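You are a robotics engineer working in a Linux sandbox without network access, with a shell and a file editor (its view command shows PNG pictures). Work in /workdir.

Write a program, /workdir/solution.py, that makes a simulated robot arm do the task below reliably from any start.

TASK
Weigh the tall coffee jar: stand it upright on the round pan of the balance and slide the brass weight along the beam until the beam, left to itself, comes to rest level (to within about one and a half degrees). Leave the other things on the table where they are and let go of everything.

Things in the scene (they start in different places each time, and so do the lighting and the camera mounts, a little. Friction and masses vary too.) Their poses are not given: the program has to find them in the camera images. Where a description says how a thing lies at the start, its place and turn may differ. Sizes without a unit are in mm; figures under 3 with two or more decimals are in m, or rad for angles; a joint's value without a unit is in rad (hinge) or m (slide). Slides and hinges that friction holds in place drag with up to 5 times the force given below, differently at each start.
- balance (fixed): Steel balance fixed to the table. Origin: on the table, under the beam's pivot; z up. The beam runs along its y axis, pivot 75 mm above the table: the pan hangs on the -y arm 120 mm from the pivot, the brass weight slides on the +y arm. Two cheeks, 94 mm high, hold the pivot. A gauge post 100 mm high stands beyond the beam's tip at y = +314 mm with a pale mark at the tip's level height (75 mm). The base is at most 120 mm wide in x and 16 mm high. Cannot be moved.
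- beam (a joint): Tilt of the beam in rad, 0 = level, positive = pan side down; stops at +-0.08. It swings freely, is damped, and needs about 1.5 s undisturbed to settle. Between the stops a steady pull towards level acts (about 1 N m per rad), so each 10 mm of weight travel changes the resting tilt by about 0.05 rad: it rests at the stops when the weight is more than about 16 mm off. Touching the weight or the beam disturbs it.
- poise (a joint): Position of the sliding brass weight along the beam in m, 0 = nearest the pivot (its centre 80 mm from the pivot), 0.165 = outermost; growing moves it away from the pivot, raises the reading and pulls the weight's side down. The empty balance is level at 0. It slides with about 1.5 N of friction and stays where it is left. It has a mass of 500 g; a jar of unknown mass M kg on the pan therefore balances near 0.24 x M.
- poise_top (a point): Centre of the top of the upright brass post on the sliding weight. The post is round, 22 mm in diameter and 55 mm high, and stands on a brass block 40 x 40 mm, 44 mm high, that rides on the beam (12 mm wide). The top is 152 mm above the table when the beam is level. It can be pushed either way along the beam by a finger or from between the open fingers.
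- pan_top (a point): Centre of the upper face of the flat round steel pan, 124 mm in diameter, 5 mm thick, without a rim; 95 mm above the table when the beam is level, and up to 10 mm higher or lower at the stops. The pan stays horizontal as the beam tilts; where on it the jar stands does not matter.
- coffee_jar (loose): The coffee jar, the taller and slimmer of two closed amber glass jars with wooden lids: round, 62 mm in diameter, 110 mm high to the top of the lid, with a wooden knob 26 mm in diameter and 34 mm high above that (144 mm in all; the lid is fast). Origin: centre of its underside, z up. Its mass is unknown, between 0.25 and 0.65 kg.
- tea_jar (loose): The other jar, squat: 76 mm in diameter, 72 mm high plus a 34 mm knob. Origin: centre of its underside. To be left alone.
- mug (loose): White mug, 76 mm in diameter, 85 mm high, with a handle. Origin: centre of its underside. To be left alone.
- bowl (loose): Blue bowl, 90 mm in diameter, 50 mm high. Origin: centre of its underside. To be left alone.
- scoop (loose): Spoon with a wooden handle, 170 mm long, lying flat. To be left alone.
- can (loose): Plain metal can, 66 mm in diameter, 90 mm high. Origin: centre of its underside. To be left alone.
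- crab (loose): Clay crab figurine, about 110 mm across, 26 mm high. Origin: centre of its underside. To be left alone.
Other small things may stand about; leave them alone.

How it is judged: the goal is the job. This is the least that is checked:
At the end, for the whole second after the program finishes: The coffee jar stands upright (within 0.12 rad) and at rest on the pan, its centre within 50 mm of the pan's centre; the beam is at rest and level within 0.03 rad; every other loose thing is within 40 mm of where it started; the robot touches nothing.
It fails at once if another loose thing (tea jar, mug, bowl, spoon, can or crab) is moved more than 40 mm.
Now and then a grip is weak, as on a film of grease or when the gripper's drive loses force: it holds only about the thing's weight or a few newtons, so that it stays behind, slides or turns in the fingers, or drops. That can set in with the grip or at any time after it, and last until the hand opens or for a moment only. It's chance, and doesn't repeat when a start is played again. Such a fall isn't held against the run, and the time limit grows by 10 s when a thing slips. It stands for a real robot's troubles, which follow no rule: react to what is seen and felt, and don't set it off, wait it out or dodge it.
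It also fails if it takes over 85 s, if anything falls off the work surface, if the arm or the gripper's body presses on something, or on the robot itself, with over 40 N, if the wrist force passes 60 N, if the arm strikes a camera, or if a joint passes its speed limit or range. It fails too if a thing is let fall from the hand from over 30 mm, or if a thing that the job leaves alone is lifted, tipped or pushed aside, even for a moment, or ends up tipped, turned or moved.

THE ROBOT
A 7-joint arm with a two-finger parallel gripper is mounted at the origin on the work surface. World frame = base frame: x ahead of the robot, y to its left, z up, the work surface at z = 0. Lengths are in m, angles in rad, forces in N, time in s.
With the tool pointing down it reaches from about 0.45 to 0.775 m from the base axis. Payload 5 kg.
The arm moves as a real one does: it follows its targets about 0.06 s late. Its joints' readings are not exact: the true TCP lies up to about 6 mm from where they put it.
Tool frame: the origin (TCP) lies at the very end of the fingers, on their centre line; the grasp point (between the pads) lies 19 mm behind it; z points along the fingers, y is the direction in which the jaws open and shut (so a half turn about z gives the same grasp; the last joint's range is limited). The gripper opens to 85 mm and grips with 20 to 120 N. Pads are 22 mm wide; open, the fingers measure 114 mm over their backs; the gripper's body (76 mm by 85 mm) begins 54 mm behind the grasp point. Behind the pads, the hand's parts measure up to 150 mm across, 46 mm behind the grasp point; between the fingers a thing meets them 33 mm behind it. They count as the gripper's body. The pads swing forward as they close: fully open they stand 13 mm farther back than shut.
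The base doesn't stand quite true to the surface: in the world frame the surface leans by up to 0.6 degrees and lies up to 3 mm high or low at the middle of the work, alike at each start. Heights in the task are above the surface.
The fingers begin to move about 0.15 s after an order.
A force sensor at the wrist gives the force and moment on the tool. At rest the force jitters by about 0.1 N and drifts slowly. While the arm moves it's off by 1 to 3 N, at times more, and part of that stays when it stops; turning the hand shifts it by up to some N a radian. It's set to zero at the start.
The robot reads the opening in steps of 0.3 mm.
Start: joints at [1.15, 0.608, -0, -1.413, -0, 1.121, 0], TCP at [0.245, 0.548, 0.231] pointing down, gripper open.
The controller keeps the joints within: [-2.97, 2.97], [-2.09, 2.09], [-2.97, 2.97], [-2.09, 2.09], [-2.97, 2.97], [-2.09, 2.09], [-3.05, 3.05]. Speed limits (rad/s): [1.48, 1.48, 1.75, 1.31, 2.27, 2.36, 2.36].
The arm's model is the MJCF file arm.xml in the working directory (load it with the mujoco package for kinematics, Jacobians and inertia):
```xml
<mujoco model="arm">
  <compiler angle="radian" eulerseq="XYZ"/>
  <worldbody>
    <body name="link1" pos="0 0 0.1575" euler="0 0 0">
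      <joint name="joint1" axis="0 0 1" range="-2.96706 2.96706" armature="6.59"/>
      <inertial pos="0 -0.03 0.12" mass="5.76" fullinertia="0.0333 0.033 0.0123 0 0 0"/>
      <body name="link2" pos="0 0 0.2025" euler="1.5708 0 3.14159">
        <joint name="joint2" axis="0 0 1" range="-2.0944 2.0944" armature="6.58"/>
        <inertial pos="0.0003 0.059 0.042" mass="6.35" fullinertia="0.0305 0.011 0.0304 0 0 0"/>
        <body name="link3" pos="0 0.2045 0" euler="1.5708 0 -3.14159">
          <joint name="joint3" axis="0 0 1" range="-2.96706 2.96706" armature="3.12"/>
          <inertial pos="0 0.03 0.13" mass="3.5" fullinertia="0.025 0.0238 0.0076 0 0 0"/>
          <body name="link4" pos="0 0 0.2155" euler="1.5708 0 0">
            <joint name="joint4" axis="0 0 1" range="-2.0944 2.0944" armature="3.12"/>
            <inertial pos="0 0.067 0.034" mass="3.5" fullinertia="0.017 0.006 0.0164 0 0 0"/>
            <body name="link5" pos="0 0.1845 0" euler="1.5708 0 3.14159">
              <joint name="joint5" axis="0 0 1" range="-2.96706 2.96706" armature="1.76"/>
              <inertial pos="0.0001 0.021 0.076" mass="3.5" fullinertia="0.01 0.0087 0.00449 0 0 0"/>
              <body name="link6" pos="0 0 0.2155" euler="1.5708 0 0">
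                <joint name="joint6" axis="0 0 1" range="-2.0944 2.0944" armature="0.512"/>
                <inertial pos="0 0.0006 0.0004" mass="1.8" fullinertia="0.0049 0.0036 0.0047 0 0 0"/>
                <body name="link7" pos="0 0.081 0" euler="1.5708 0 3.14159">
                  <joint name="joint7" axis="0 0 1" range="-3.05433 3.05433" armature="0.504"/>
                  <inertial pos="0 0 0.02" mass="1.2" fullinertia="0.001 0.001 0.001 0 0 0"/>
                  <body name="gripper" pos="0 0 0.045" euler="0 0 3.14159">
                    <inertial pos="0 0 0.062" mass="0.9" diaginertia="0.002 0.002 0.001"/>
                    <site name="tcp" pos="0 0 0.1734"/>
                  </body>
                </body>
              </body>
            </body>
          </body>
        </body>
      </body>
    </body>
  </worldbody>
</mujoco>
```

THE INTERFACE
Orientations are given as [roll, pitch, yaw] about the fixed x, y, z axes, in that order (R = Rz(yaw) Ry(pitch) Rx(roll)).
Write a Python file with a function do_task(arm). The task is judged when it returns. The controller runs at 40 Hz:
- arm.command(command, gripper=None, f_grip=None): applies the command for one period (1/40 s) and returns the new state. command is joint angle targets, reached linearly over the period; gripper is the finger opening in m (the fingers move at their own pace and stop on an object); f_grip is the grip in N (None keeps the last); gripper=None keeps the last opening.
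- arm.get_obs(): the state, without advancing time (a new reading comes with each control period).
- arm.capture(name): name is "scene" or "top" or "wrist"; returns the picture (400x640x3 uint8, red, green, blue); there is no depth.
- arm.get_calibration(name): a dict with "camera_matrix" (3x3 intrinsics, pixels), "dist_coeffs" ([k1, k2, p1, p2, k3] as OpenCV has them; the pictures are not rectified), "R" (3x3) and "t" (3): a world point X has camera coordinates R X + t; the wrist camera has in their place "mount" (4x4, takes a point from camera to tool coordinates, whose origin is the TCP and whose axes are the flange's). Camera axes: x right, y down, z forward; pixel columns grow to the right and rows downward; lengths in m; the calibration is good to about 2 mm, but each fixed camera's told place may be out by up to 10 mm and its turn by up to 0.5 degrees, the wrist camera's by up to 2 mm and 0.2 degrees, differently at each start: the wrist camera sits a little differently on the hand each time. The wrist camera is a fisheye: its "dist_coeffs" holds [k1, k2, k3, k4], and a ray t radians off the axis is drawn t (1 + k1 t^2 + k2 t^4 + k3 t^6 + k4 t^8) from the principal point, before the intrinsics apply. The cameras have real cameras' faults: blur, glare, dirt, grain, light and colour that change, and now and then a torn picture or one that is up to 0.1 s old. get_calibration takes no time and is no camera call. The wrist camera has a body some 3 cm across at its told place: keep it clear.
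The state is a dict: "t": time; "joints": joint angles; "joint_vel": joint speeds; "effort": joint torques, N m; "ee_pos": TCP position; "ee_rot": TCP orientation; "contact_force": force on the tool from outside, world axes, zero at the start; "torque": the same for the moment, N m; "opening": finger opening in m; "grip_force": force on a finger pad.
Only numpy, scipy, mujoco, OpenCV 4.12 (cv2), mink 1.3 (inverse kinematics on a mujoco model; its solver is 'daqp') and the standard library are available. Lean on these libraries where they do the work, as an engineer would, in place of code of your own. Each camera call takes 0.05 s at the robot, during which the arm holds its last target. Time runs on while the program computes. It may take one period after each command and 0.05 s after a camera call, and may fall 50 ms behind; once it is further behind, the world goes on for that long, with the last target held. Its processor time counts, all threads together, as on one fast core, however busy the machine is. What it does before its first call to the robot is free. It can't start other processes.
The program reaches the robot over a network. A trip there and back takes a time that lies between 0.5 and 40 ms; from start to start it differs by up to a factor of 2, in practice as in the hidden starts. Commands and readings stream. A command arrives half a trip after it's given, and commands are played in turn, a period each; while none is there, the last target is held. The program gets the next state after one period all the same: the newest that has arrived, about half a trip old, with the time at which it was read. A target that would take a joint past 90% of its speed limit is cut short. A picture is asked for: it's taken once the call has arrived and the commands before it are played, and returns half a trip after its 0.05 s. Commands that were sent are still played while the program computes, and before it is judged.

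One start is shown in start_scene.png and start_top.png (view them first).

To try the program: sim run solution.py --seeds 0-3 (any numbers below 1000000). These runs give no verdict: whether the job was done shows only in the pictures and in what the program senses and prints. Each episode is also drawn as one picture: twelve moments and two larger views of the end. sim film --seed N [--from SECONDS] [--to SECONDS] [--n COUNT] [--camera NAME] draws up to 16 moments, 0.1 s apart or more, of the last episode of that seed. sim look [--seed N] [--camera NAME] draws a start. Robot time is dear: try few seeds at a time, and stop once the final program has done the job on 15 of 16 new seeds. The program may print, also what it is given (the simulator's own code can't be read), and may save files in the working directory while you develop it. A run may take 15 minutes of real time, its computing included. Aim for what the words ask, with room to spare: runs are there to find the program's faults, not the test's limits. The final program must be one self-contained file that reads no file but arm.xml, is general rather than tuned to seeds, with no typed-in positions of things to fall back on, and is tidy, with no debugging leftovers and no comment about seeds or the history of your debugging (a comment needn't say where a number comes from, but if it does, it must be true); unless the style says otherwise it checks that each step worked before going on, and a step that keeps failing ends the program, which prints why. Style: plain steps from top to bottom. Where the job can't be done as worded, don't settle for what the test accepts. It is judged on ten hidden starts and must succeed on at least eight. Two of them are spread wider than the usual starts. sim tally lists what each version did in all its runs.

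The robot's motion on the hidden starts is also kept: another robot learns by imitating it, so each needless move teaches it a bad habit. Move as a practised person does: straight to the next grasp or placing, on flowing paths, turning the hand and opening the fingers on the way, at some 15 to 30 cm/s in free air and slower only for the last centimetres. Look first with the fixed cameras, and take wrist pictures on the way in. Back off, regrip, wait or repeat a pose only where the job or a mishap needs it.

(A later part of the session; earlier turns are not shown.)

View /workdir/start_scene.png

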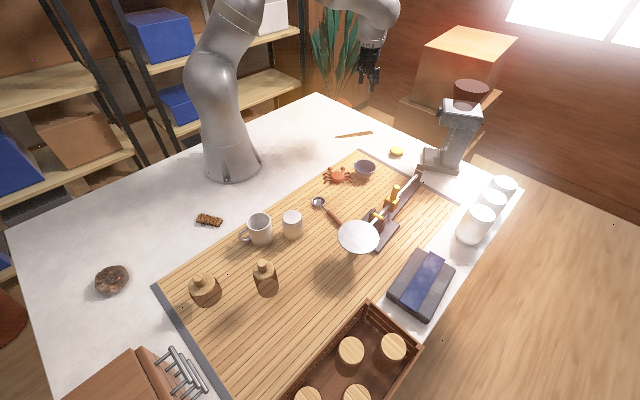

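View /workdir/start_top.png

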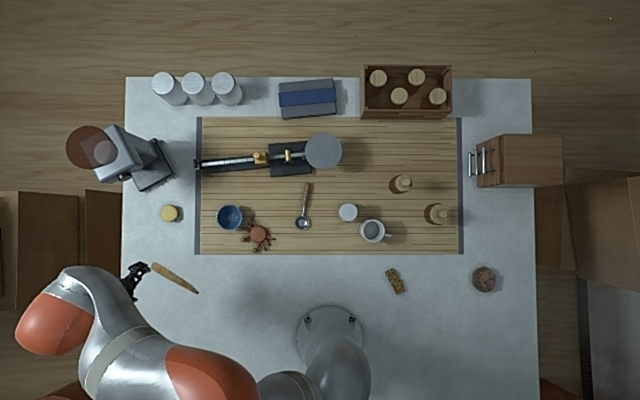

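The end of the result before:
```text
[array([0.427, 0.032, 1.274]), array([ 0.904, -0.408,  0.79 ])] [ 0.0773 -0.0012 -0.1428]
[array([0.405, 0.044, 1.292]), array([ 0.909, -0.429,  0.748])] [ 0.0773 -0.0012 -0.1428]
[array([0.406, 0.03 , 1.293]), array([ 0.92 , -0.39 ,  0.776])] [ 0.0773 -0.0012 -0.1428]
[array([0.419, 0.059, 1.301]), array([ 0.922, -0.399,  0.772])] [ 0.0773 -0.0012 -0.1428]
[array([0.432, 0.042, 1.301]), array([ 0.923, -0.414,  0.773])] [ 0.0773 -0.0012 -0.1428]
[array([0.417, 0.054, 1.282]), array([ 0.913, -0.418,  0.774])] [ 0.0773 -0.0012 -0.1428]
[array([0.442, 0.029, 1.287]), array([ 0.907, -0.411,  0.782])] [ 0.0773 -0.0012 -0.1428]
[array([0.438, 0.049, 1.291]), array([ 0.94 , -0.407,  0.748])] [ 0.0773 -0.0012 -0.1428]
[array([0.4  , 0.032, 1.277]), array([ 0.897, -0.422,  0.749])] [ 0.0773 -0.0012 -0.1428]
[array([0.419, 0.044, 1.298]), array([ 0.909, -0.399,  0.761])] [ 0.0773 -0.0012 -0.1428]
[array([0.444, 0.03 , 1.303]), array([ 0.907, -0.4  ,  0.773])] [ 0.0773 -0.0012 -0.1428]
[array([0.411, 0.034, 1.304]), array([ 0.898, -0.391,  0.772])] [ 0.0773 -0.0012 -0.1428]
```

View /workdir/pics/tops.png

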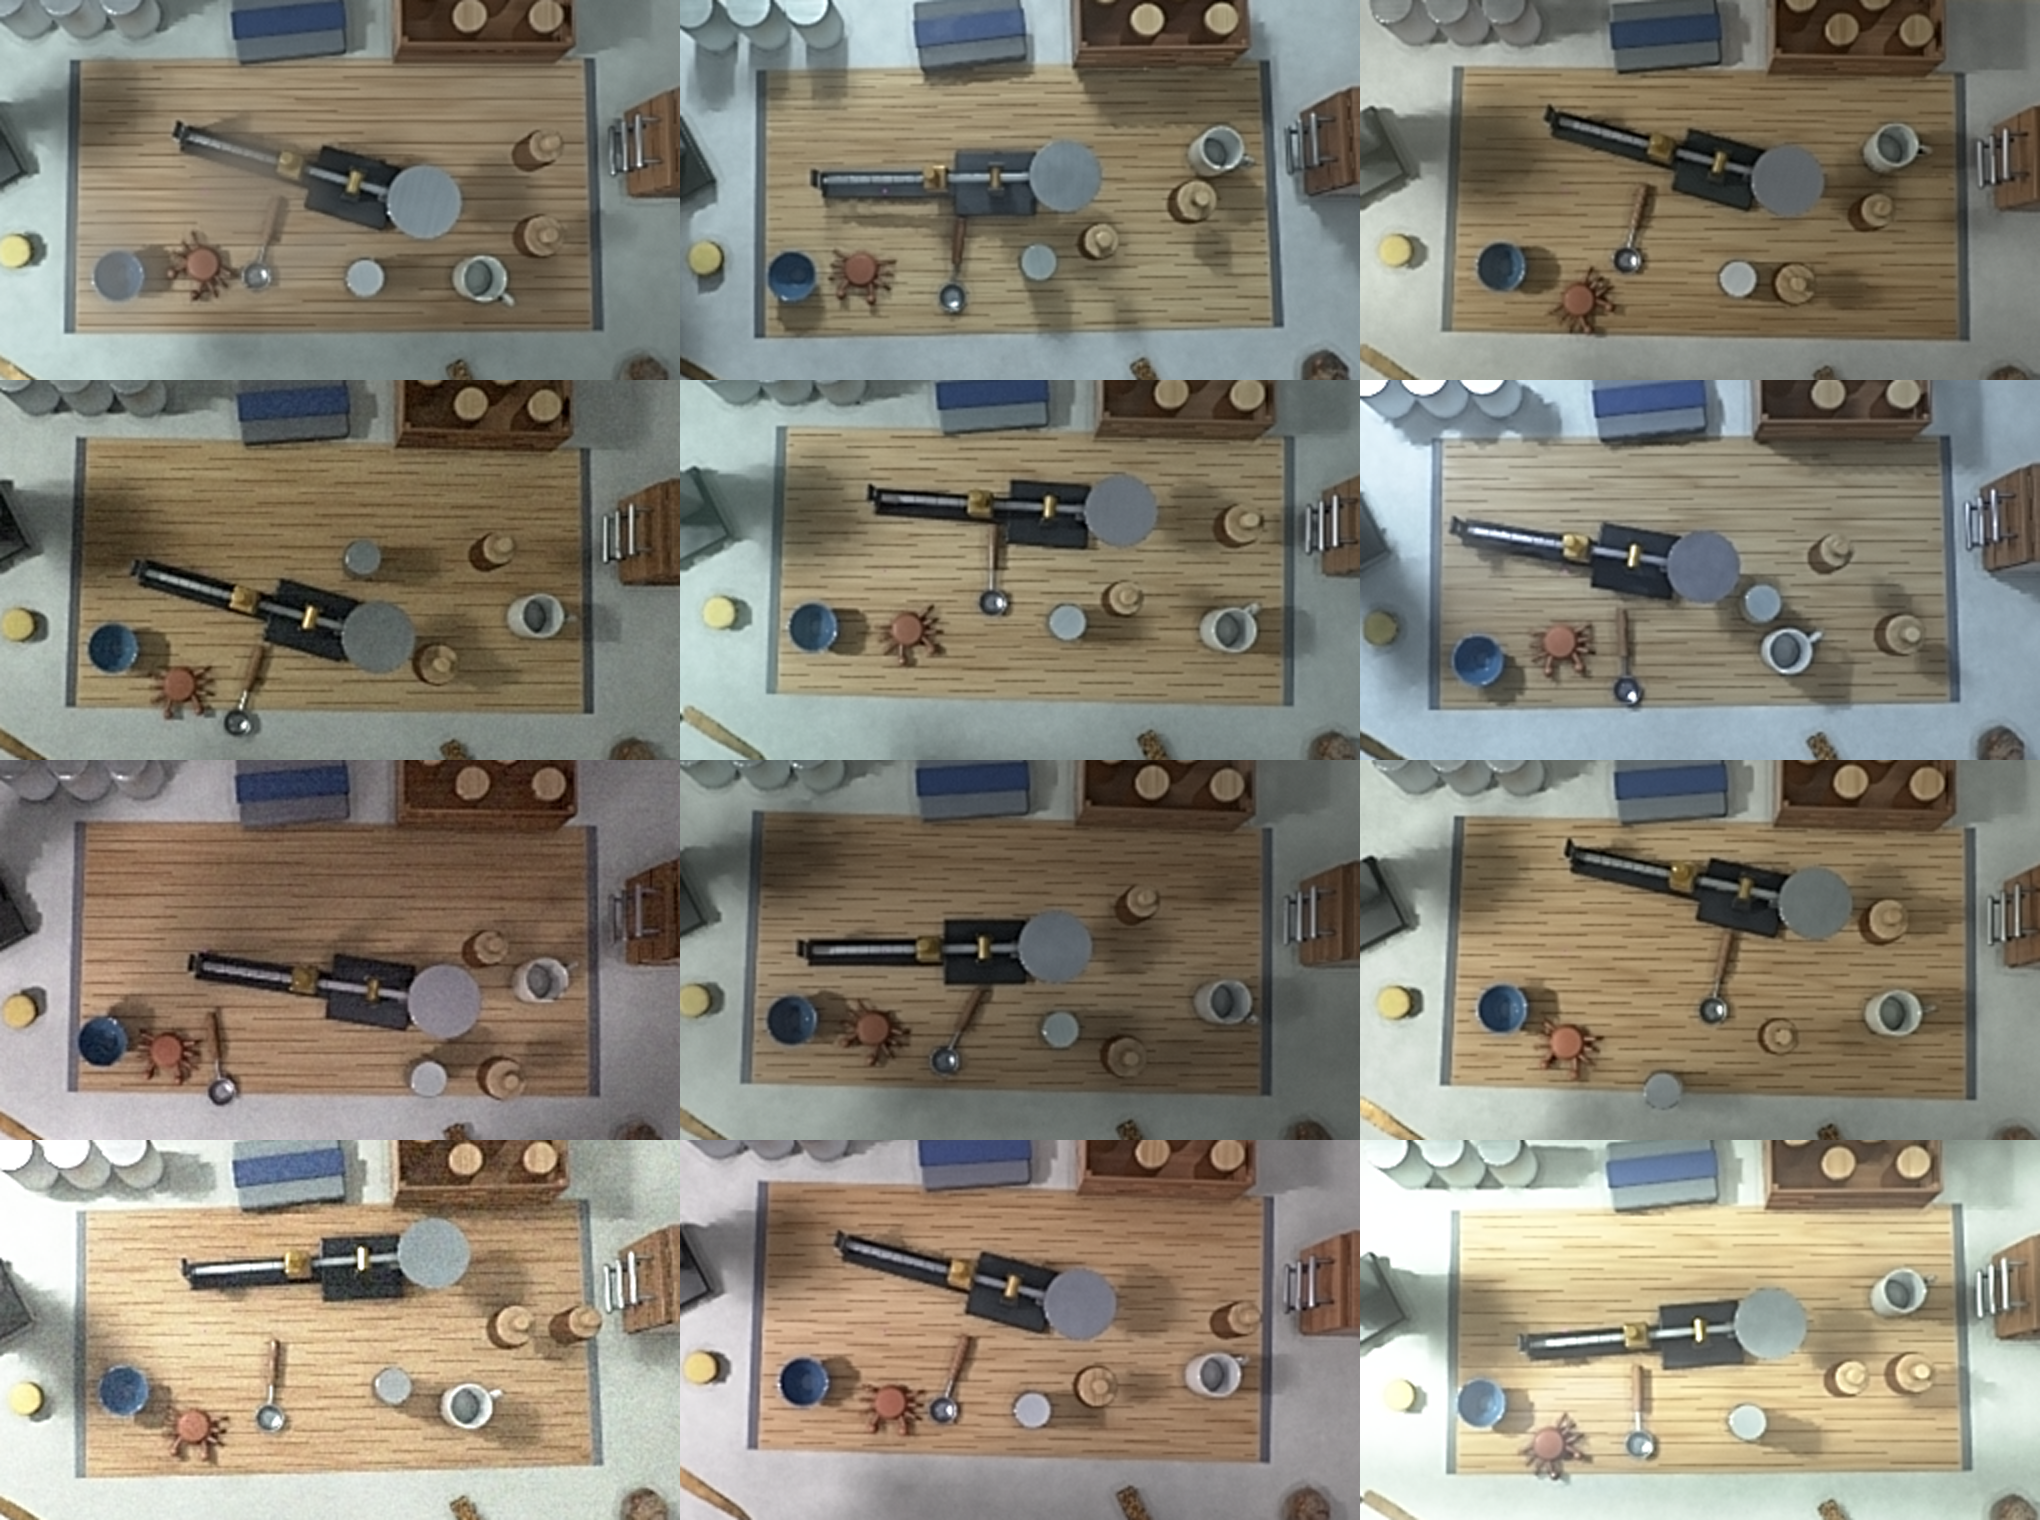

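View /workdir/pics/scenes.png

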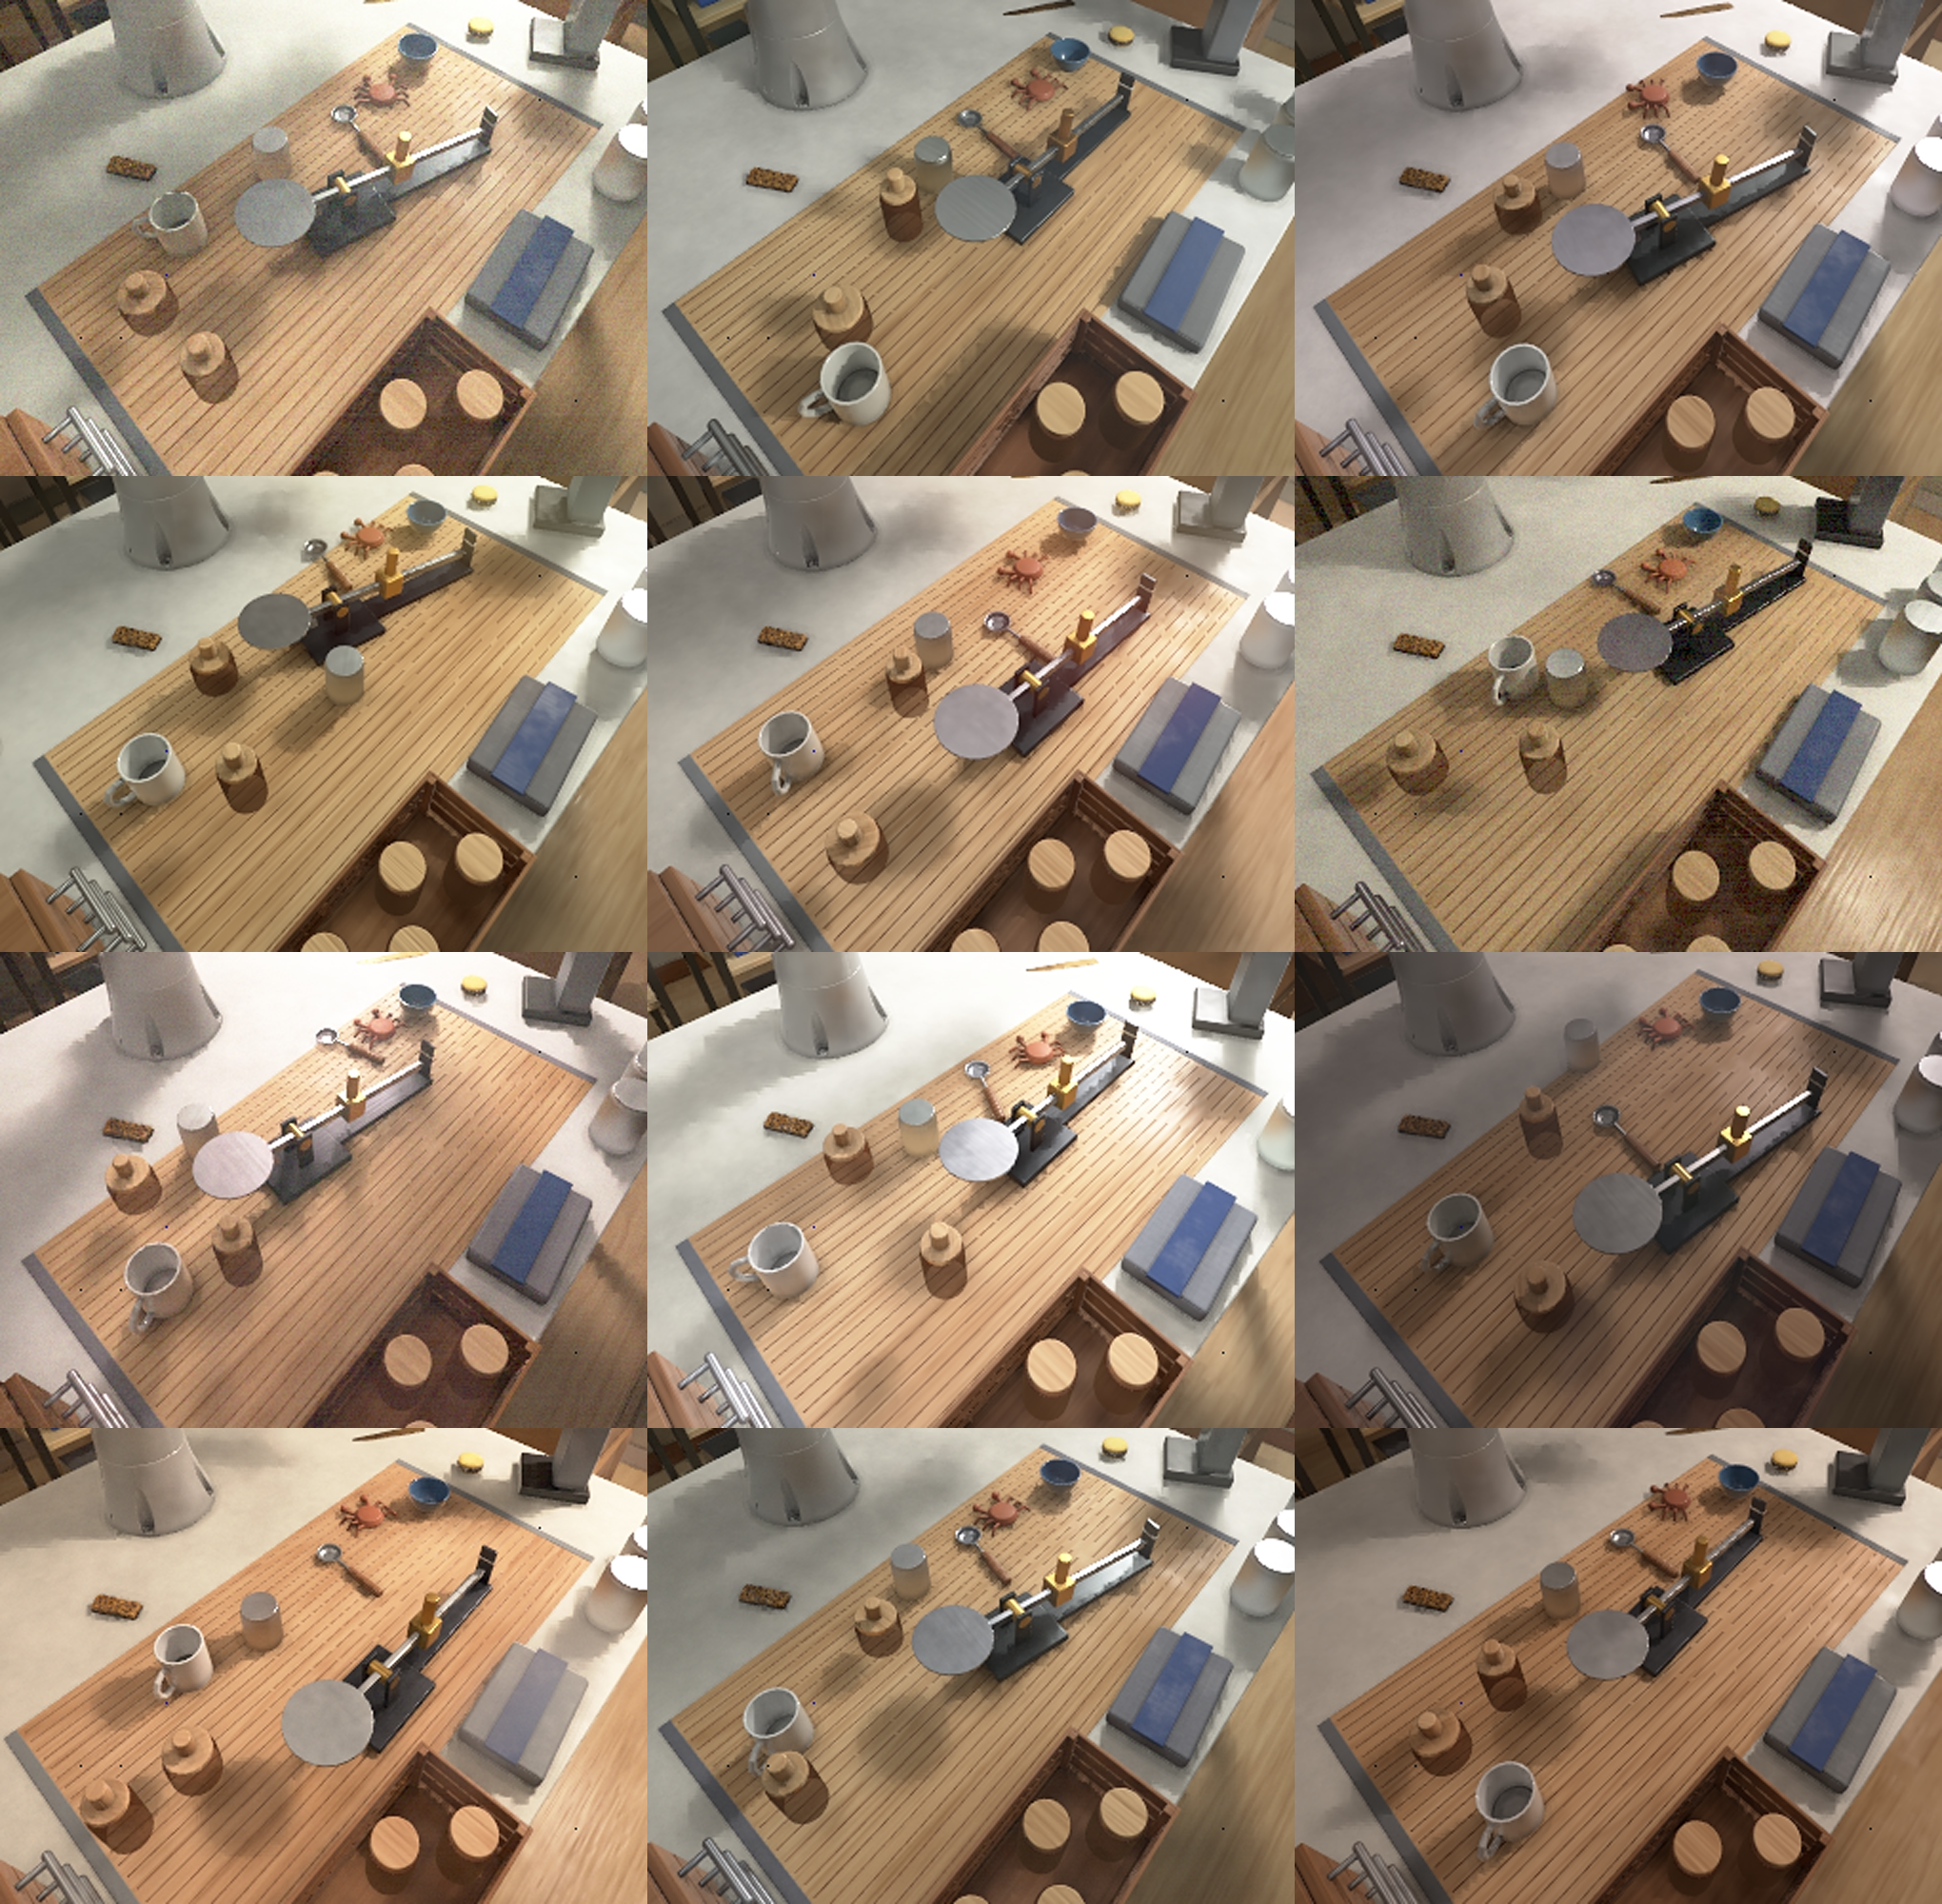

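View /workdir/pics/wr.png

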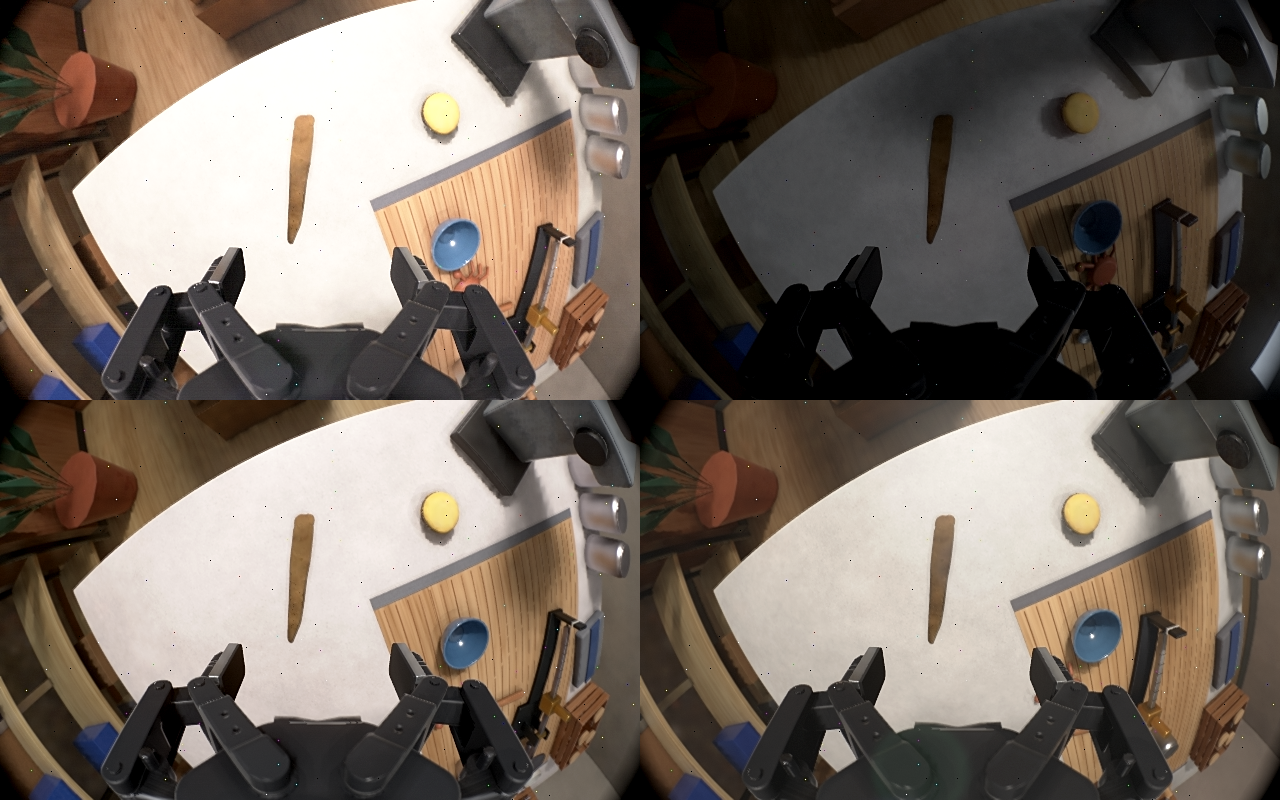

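```bash
cd /workdir; cat > common.py <<'E'
import pickle,glob,cv2,numpy as np
def load(p='data/p_*'): return [pickle.load(open(f,'rb')) for f in sorted(glob.glob(p))]
def grid(ims,c):
    ims=[np.dstack([i]*3) if i.ndim==2 else i for i in ims]
    while len(ims)%c: ims.append(ims[0]*0)
    return np.ascontiguousarray(np.vstack([np.hstack(ims[i:i+c]) for i in range(0,len(ims),c)])[:,:,::-1])
def up(i,f): return cv2.resize(i,None,fx=f,fy=f,interpolation=cv2.INTER_CUBIC)
def u8(a,lo,hi): return np.clip((a-lo)/(hi-lo)*255,0,255).astype(np.uint8)
E
cat > v2.py <<'E'
from common import *
D=load()
ims=[]
for k in (0,5,6,8,9,11):
  d=D[k]
  for n,sl in(('top',np.s_[110:270,300:480]),('scene',np.s_[190:350,170:350])):
    im=np.mean(d[n],0).astype(np.float32)[sl]
    L=np.log(cv2.GaussianBlur(im,(0,0),0.7)+8)
    rb=L[...,0]-L[...,2]; rg=L[...,0]-L[...,1]
    ims+=[up(im.astype(np.uint8),2),up(u8(rb-np.median(rb),-.5,.5),2),up(u8(rg-np.median(rg),-.25,.25),2)]
cv2.imwrite('pics/f.png',grid(ims,6))
E
python v2.py
```

View /workdir/pics/f.png

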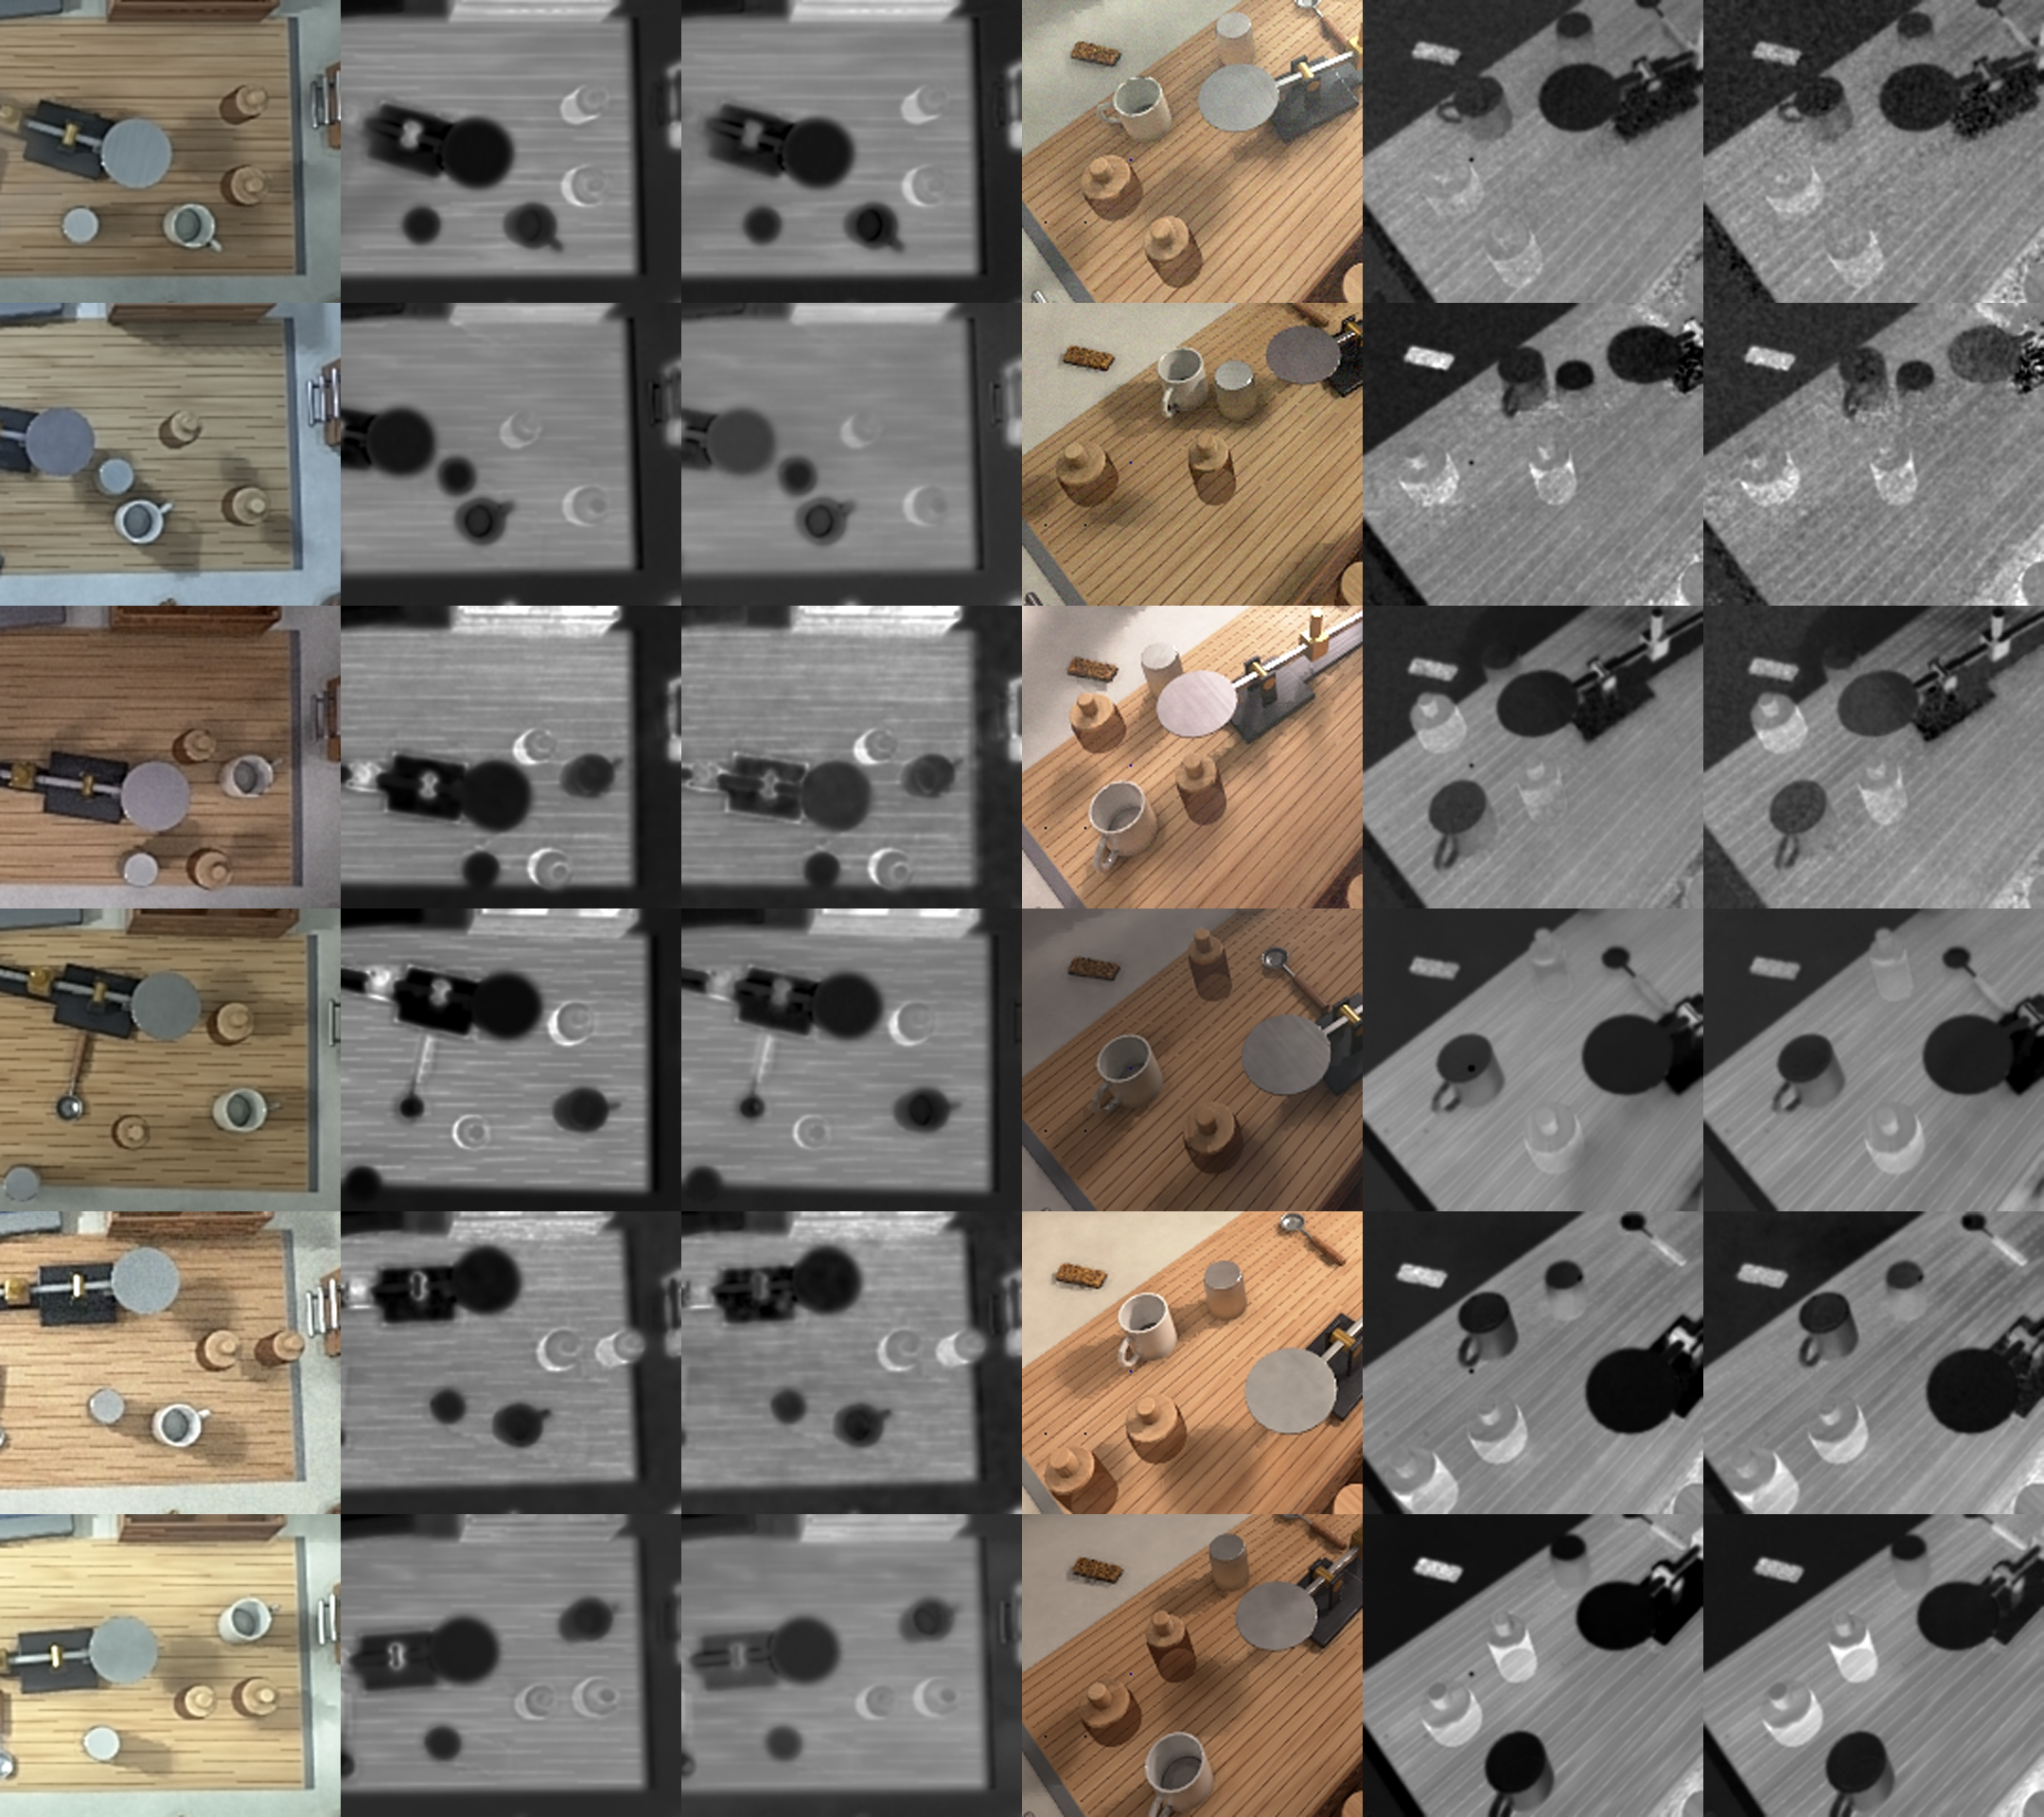

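```bash
cd /workdir; cat > probe2.py <<'E'
import numpy as np, pickle, time, cv2, mujoco, mink
from scipy.spatial.transform import Rotation as Rot
model=mujoco.MjModel.from_xml_path('arm.xml')
cfg=mink.Configuration(model)
task=mink.FrameTask('tcp','site',1.0,0.5)
post=mink.PostureTask(model,cost=np.array([0,0,.05,0,0,0,0])+1e-4); post.set_target(np.zeros(7))
def ik(q,p,R):
    cfg.update(q); task.set_target(mink.SE3.from_rotation_and_translation(mink.SO3.from_matrix(R),p))
    for _ in range(3): cfg.integrate_inplace(mink.solve_ik(cfg,[task,post],1.0,'daqp',1e-6),1.0)
    return cfg.q.copy()
def down(yaw,pitch=0): return Rot.from_euler('xyz',[np.pi,pitch,yaw]).as_matrix()
def proj(cal,X):
    return cv2.projectPoints(X.reshape(-1,3),cv2.Rodrigues(cal['R'])[0],cal['t'],cal['camera_matrix'],cal['dist_coeffs'])[0].reshape(X.shape[:-1]+(2,)).astype(np.float32)
def rough(im,cal):
    L=np.log(cv2.GaussianBlur(im.astype(np.float32),(0,0),.7)+8); c=L[...,0]-L[...,2]
    xs=np.arange(.3,.9,.004); ys=np.arange(-.5,.5,.004)
    G=np.stack(np.meshgrid(xs,ys,[.095],indexing='ij'),-1)[:,:,0]
    uv=proj(cal,G); r=cv2.remap(c,uv[...,0],uv[...,1],1)
    a=np.arange(-20,21)*.004; rr=np.hypot(*np.meshgrid(a,a))
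    k=((rr>.064)&(rr<.076))*1.; k/=k.sum(); k2=(rr<.06)*1.; k-=k2/k2.sum()
    s=cv2.filter2D(r,-1,k); i=np.unravel_index(s.argmax(),s.shape); pan=G[i][:2]
    ya=np.arange(-.7,.7,.005); d=np.stack([-np.sin(ya),np.cos(ya)],1)
    P=pan+d[:,None]*np.linspace(.24,.42,30)[:,None]; P=np.dstack([P,P[...,0]*0+.06])
    uv=proj(cal,P); j=cv2.remap(c,uv[...,0],uv[...,1],1).mean(1).argmin()
    return pan+.12*d[j],ya[j]
def do_task(arm):
    d={'obs':arm.get_obs(),'w':[],'log':[]}
    for n in ('scene','top','wrist'):
        d[n]=[arm.capture(n) for _ in range(2)]
        d['cal_'+n]=arm.get_calibration(n)
    o,yaw=rough(d['top'][0],d['cal_top']); d['bal']=(o,yaw); print(o,yaw)
    st=dict(q=d['obs']['joints'],p=d['obs']['ee_pos'],a=np.array([1.15,0]))
    def go(p,yaw,pitch=0,g=None):
        p=np.array(p);a=np.array([yaw,pitch])
        n=int(40*max(.6,np.linalg.norm(p-st['p'])/.17,np.abs(a-st['a']).max()/.7))
        for i in range(1,n+1):
            s=i/n; s=s**3*(10-15*s+6*s*s)
            st['q']=ik(st['q'],st['p']+s*(p-st['p']),down(*(st['a']+s*(a-st['a'])))); d['log'].append(arm.command(st['q'],g))
        st['p']=p;st['a']=a
        for _ in range(16): d['log'].append(arm.command(st['q']))
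        d['w'].append((arm.capture('wrist'),arm.get_obs()))
    u=np.array([-np.sin(yaw),np.cos(yaw)])
    go([*(o+.28*u),.2],yaw,g=.05)
    go([*(o+.2*u),.135],yaw)
    go([*(o+.2*u),.135],yaw,.3)
    go([*(o+.15*u),.19],yaw)
    go([*(o+.08*u),.19],yaw)
    go([*(o-.1*u),.2],yaw,g=.085)
    go([.52,-.2,.21],0)
    go([.54,-.32,.21],-.3)
    pickle.dump(d,open('data/q_%d.pkl'%(time.time()*1000),'wb'))
E
python - <<'E'
from common import *
from probe2 import *
for d in load(): print(rough(d['top'][0],d['cal_top']))
E
sim run probe2.py --seeds 0-1
python - <<'E'
from common import *
D=load('data/q_*')
for k,d in enumerate(D): cv2.imwrite('pics/w%d.png'%k,grid([w[0] for w in d['w']],3))
E
```

View /workdir/pics/w0.png

View /workdir/pics/w1.png

```text
(array([ 0.56631427, -0.04101073]), np.float64(-0.2899999999999996))
(array([0.3485865 , 0.49043939]), np.float64(0.4800000000000011))
(array([0.47753106, 0.45330991]), np.float64(-0.4999999999999998))
(array([0.4714135 , 0.47443939]), np.float64(-0.47999999999999976))
(array([0.367336  , 0.45953685]), np.float64(0.5300000000000011))
(array([0.35085226, 0.47272473]), np.float64(0.350000000000001))
(array([0.46972422, 0.49366541]), np.float64(-0.6199999999999999))
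(array([0.484664  , 0.45953685]), np.float64(-0.5299999999999998))
(array([0.48019586, 0.45205365]), np.float64(-0.44999999999999973))
(array([0.52447511, 0.46987994]), np.float64(-0.48999999999999977))
(array([0.48147849, 0.46532465]), np.float64(-0.4249999999999997))
(array([0.54061714, 0.00745891]), np.float64(0.09500000000000075))
seed 0: ran (13.33 s)
  peaks (forces smoothed over 0.04 s; joint_speed as a share of its limit): {'wrist_N': 3.25, 'joint_speed': 0.9}
  printed:
    [ 0.56631427 -0.04101073] -0.2899999999999996
seed 1: ran (14.43 s)
  peaks (forces smoothed over 0.04 s; joint_speed as a share of its limit): {'wrist_N': 5.08, 'joint_speed': 0.9}
  printed:
    [0.3485865  0.49043939] 0.4800000000000011
seed 0 drawn, picture: /workdir/pics/film_14_0.png
seed 1 drawn, picture: /workdir/pics/film_14_1.png
2 run
```

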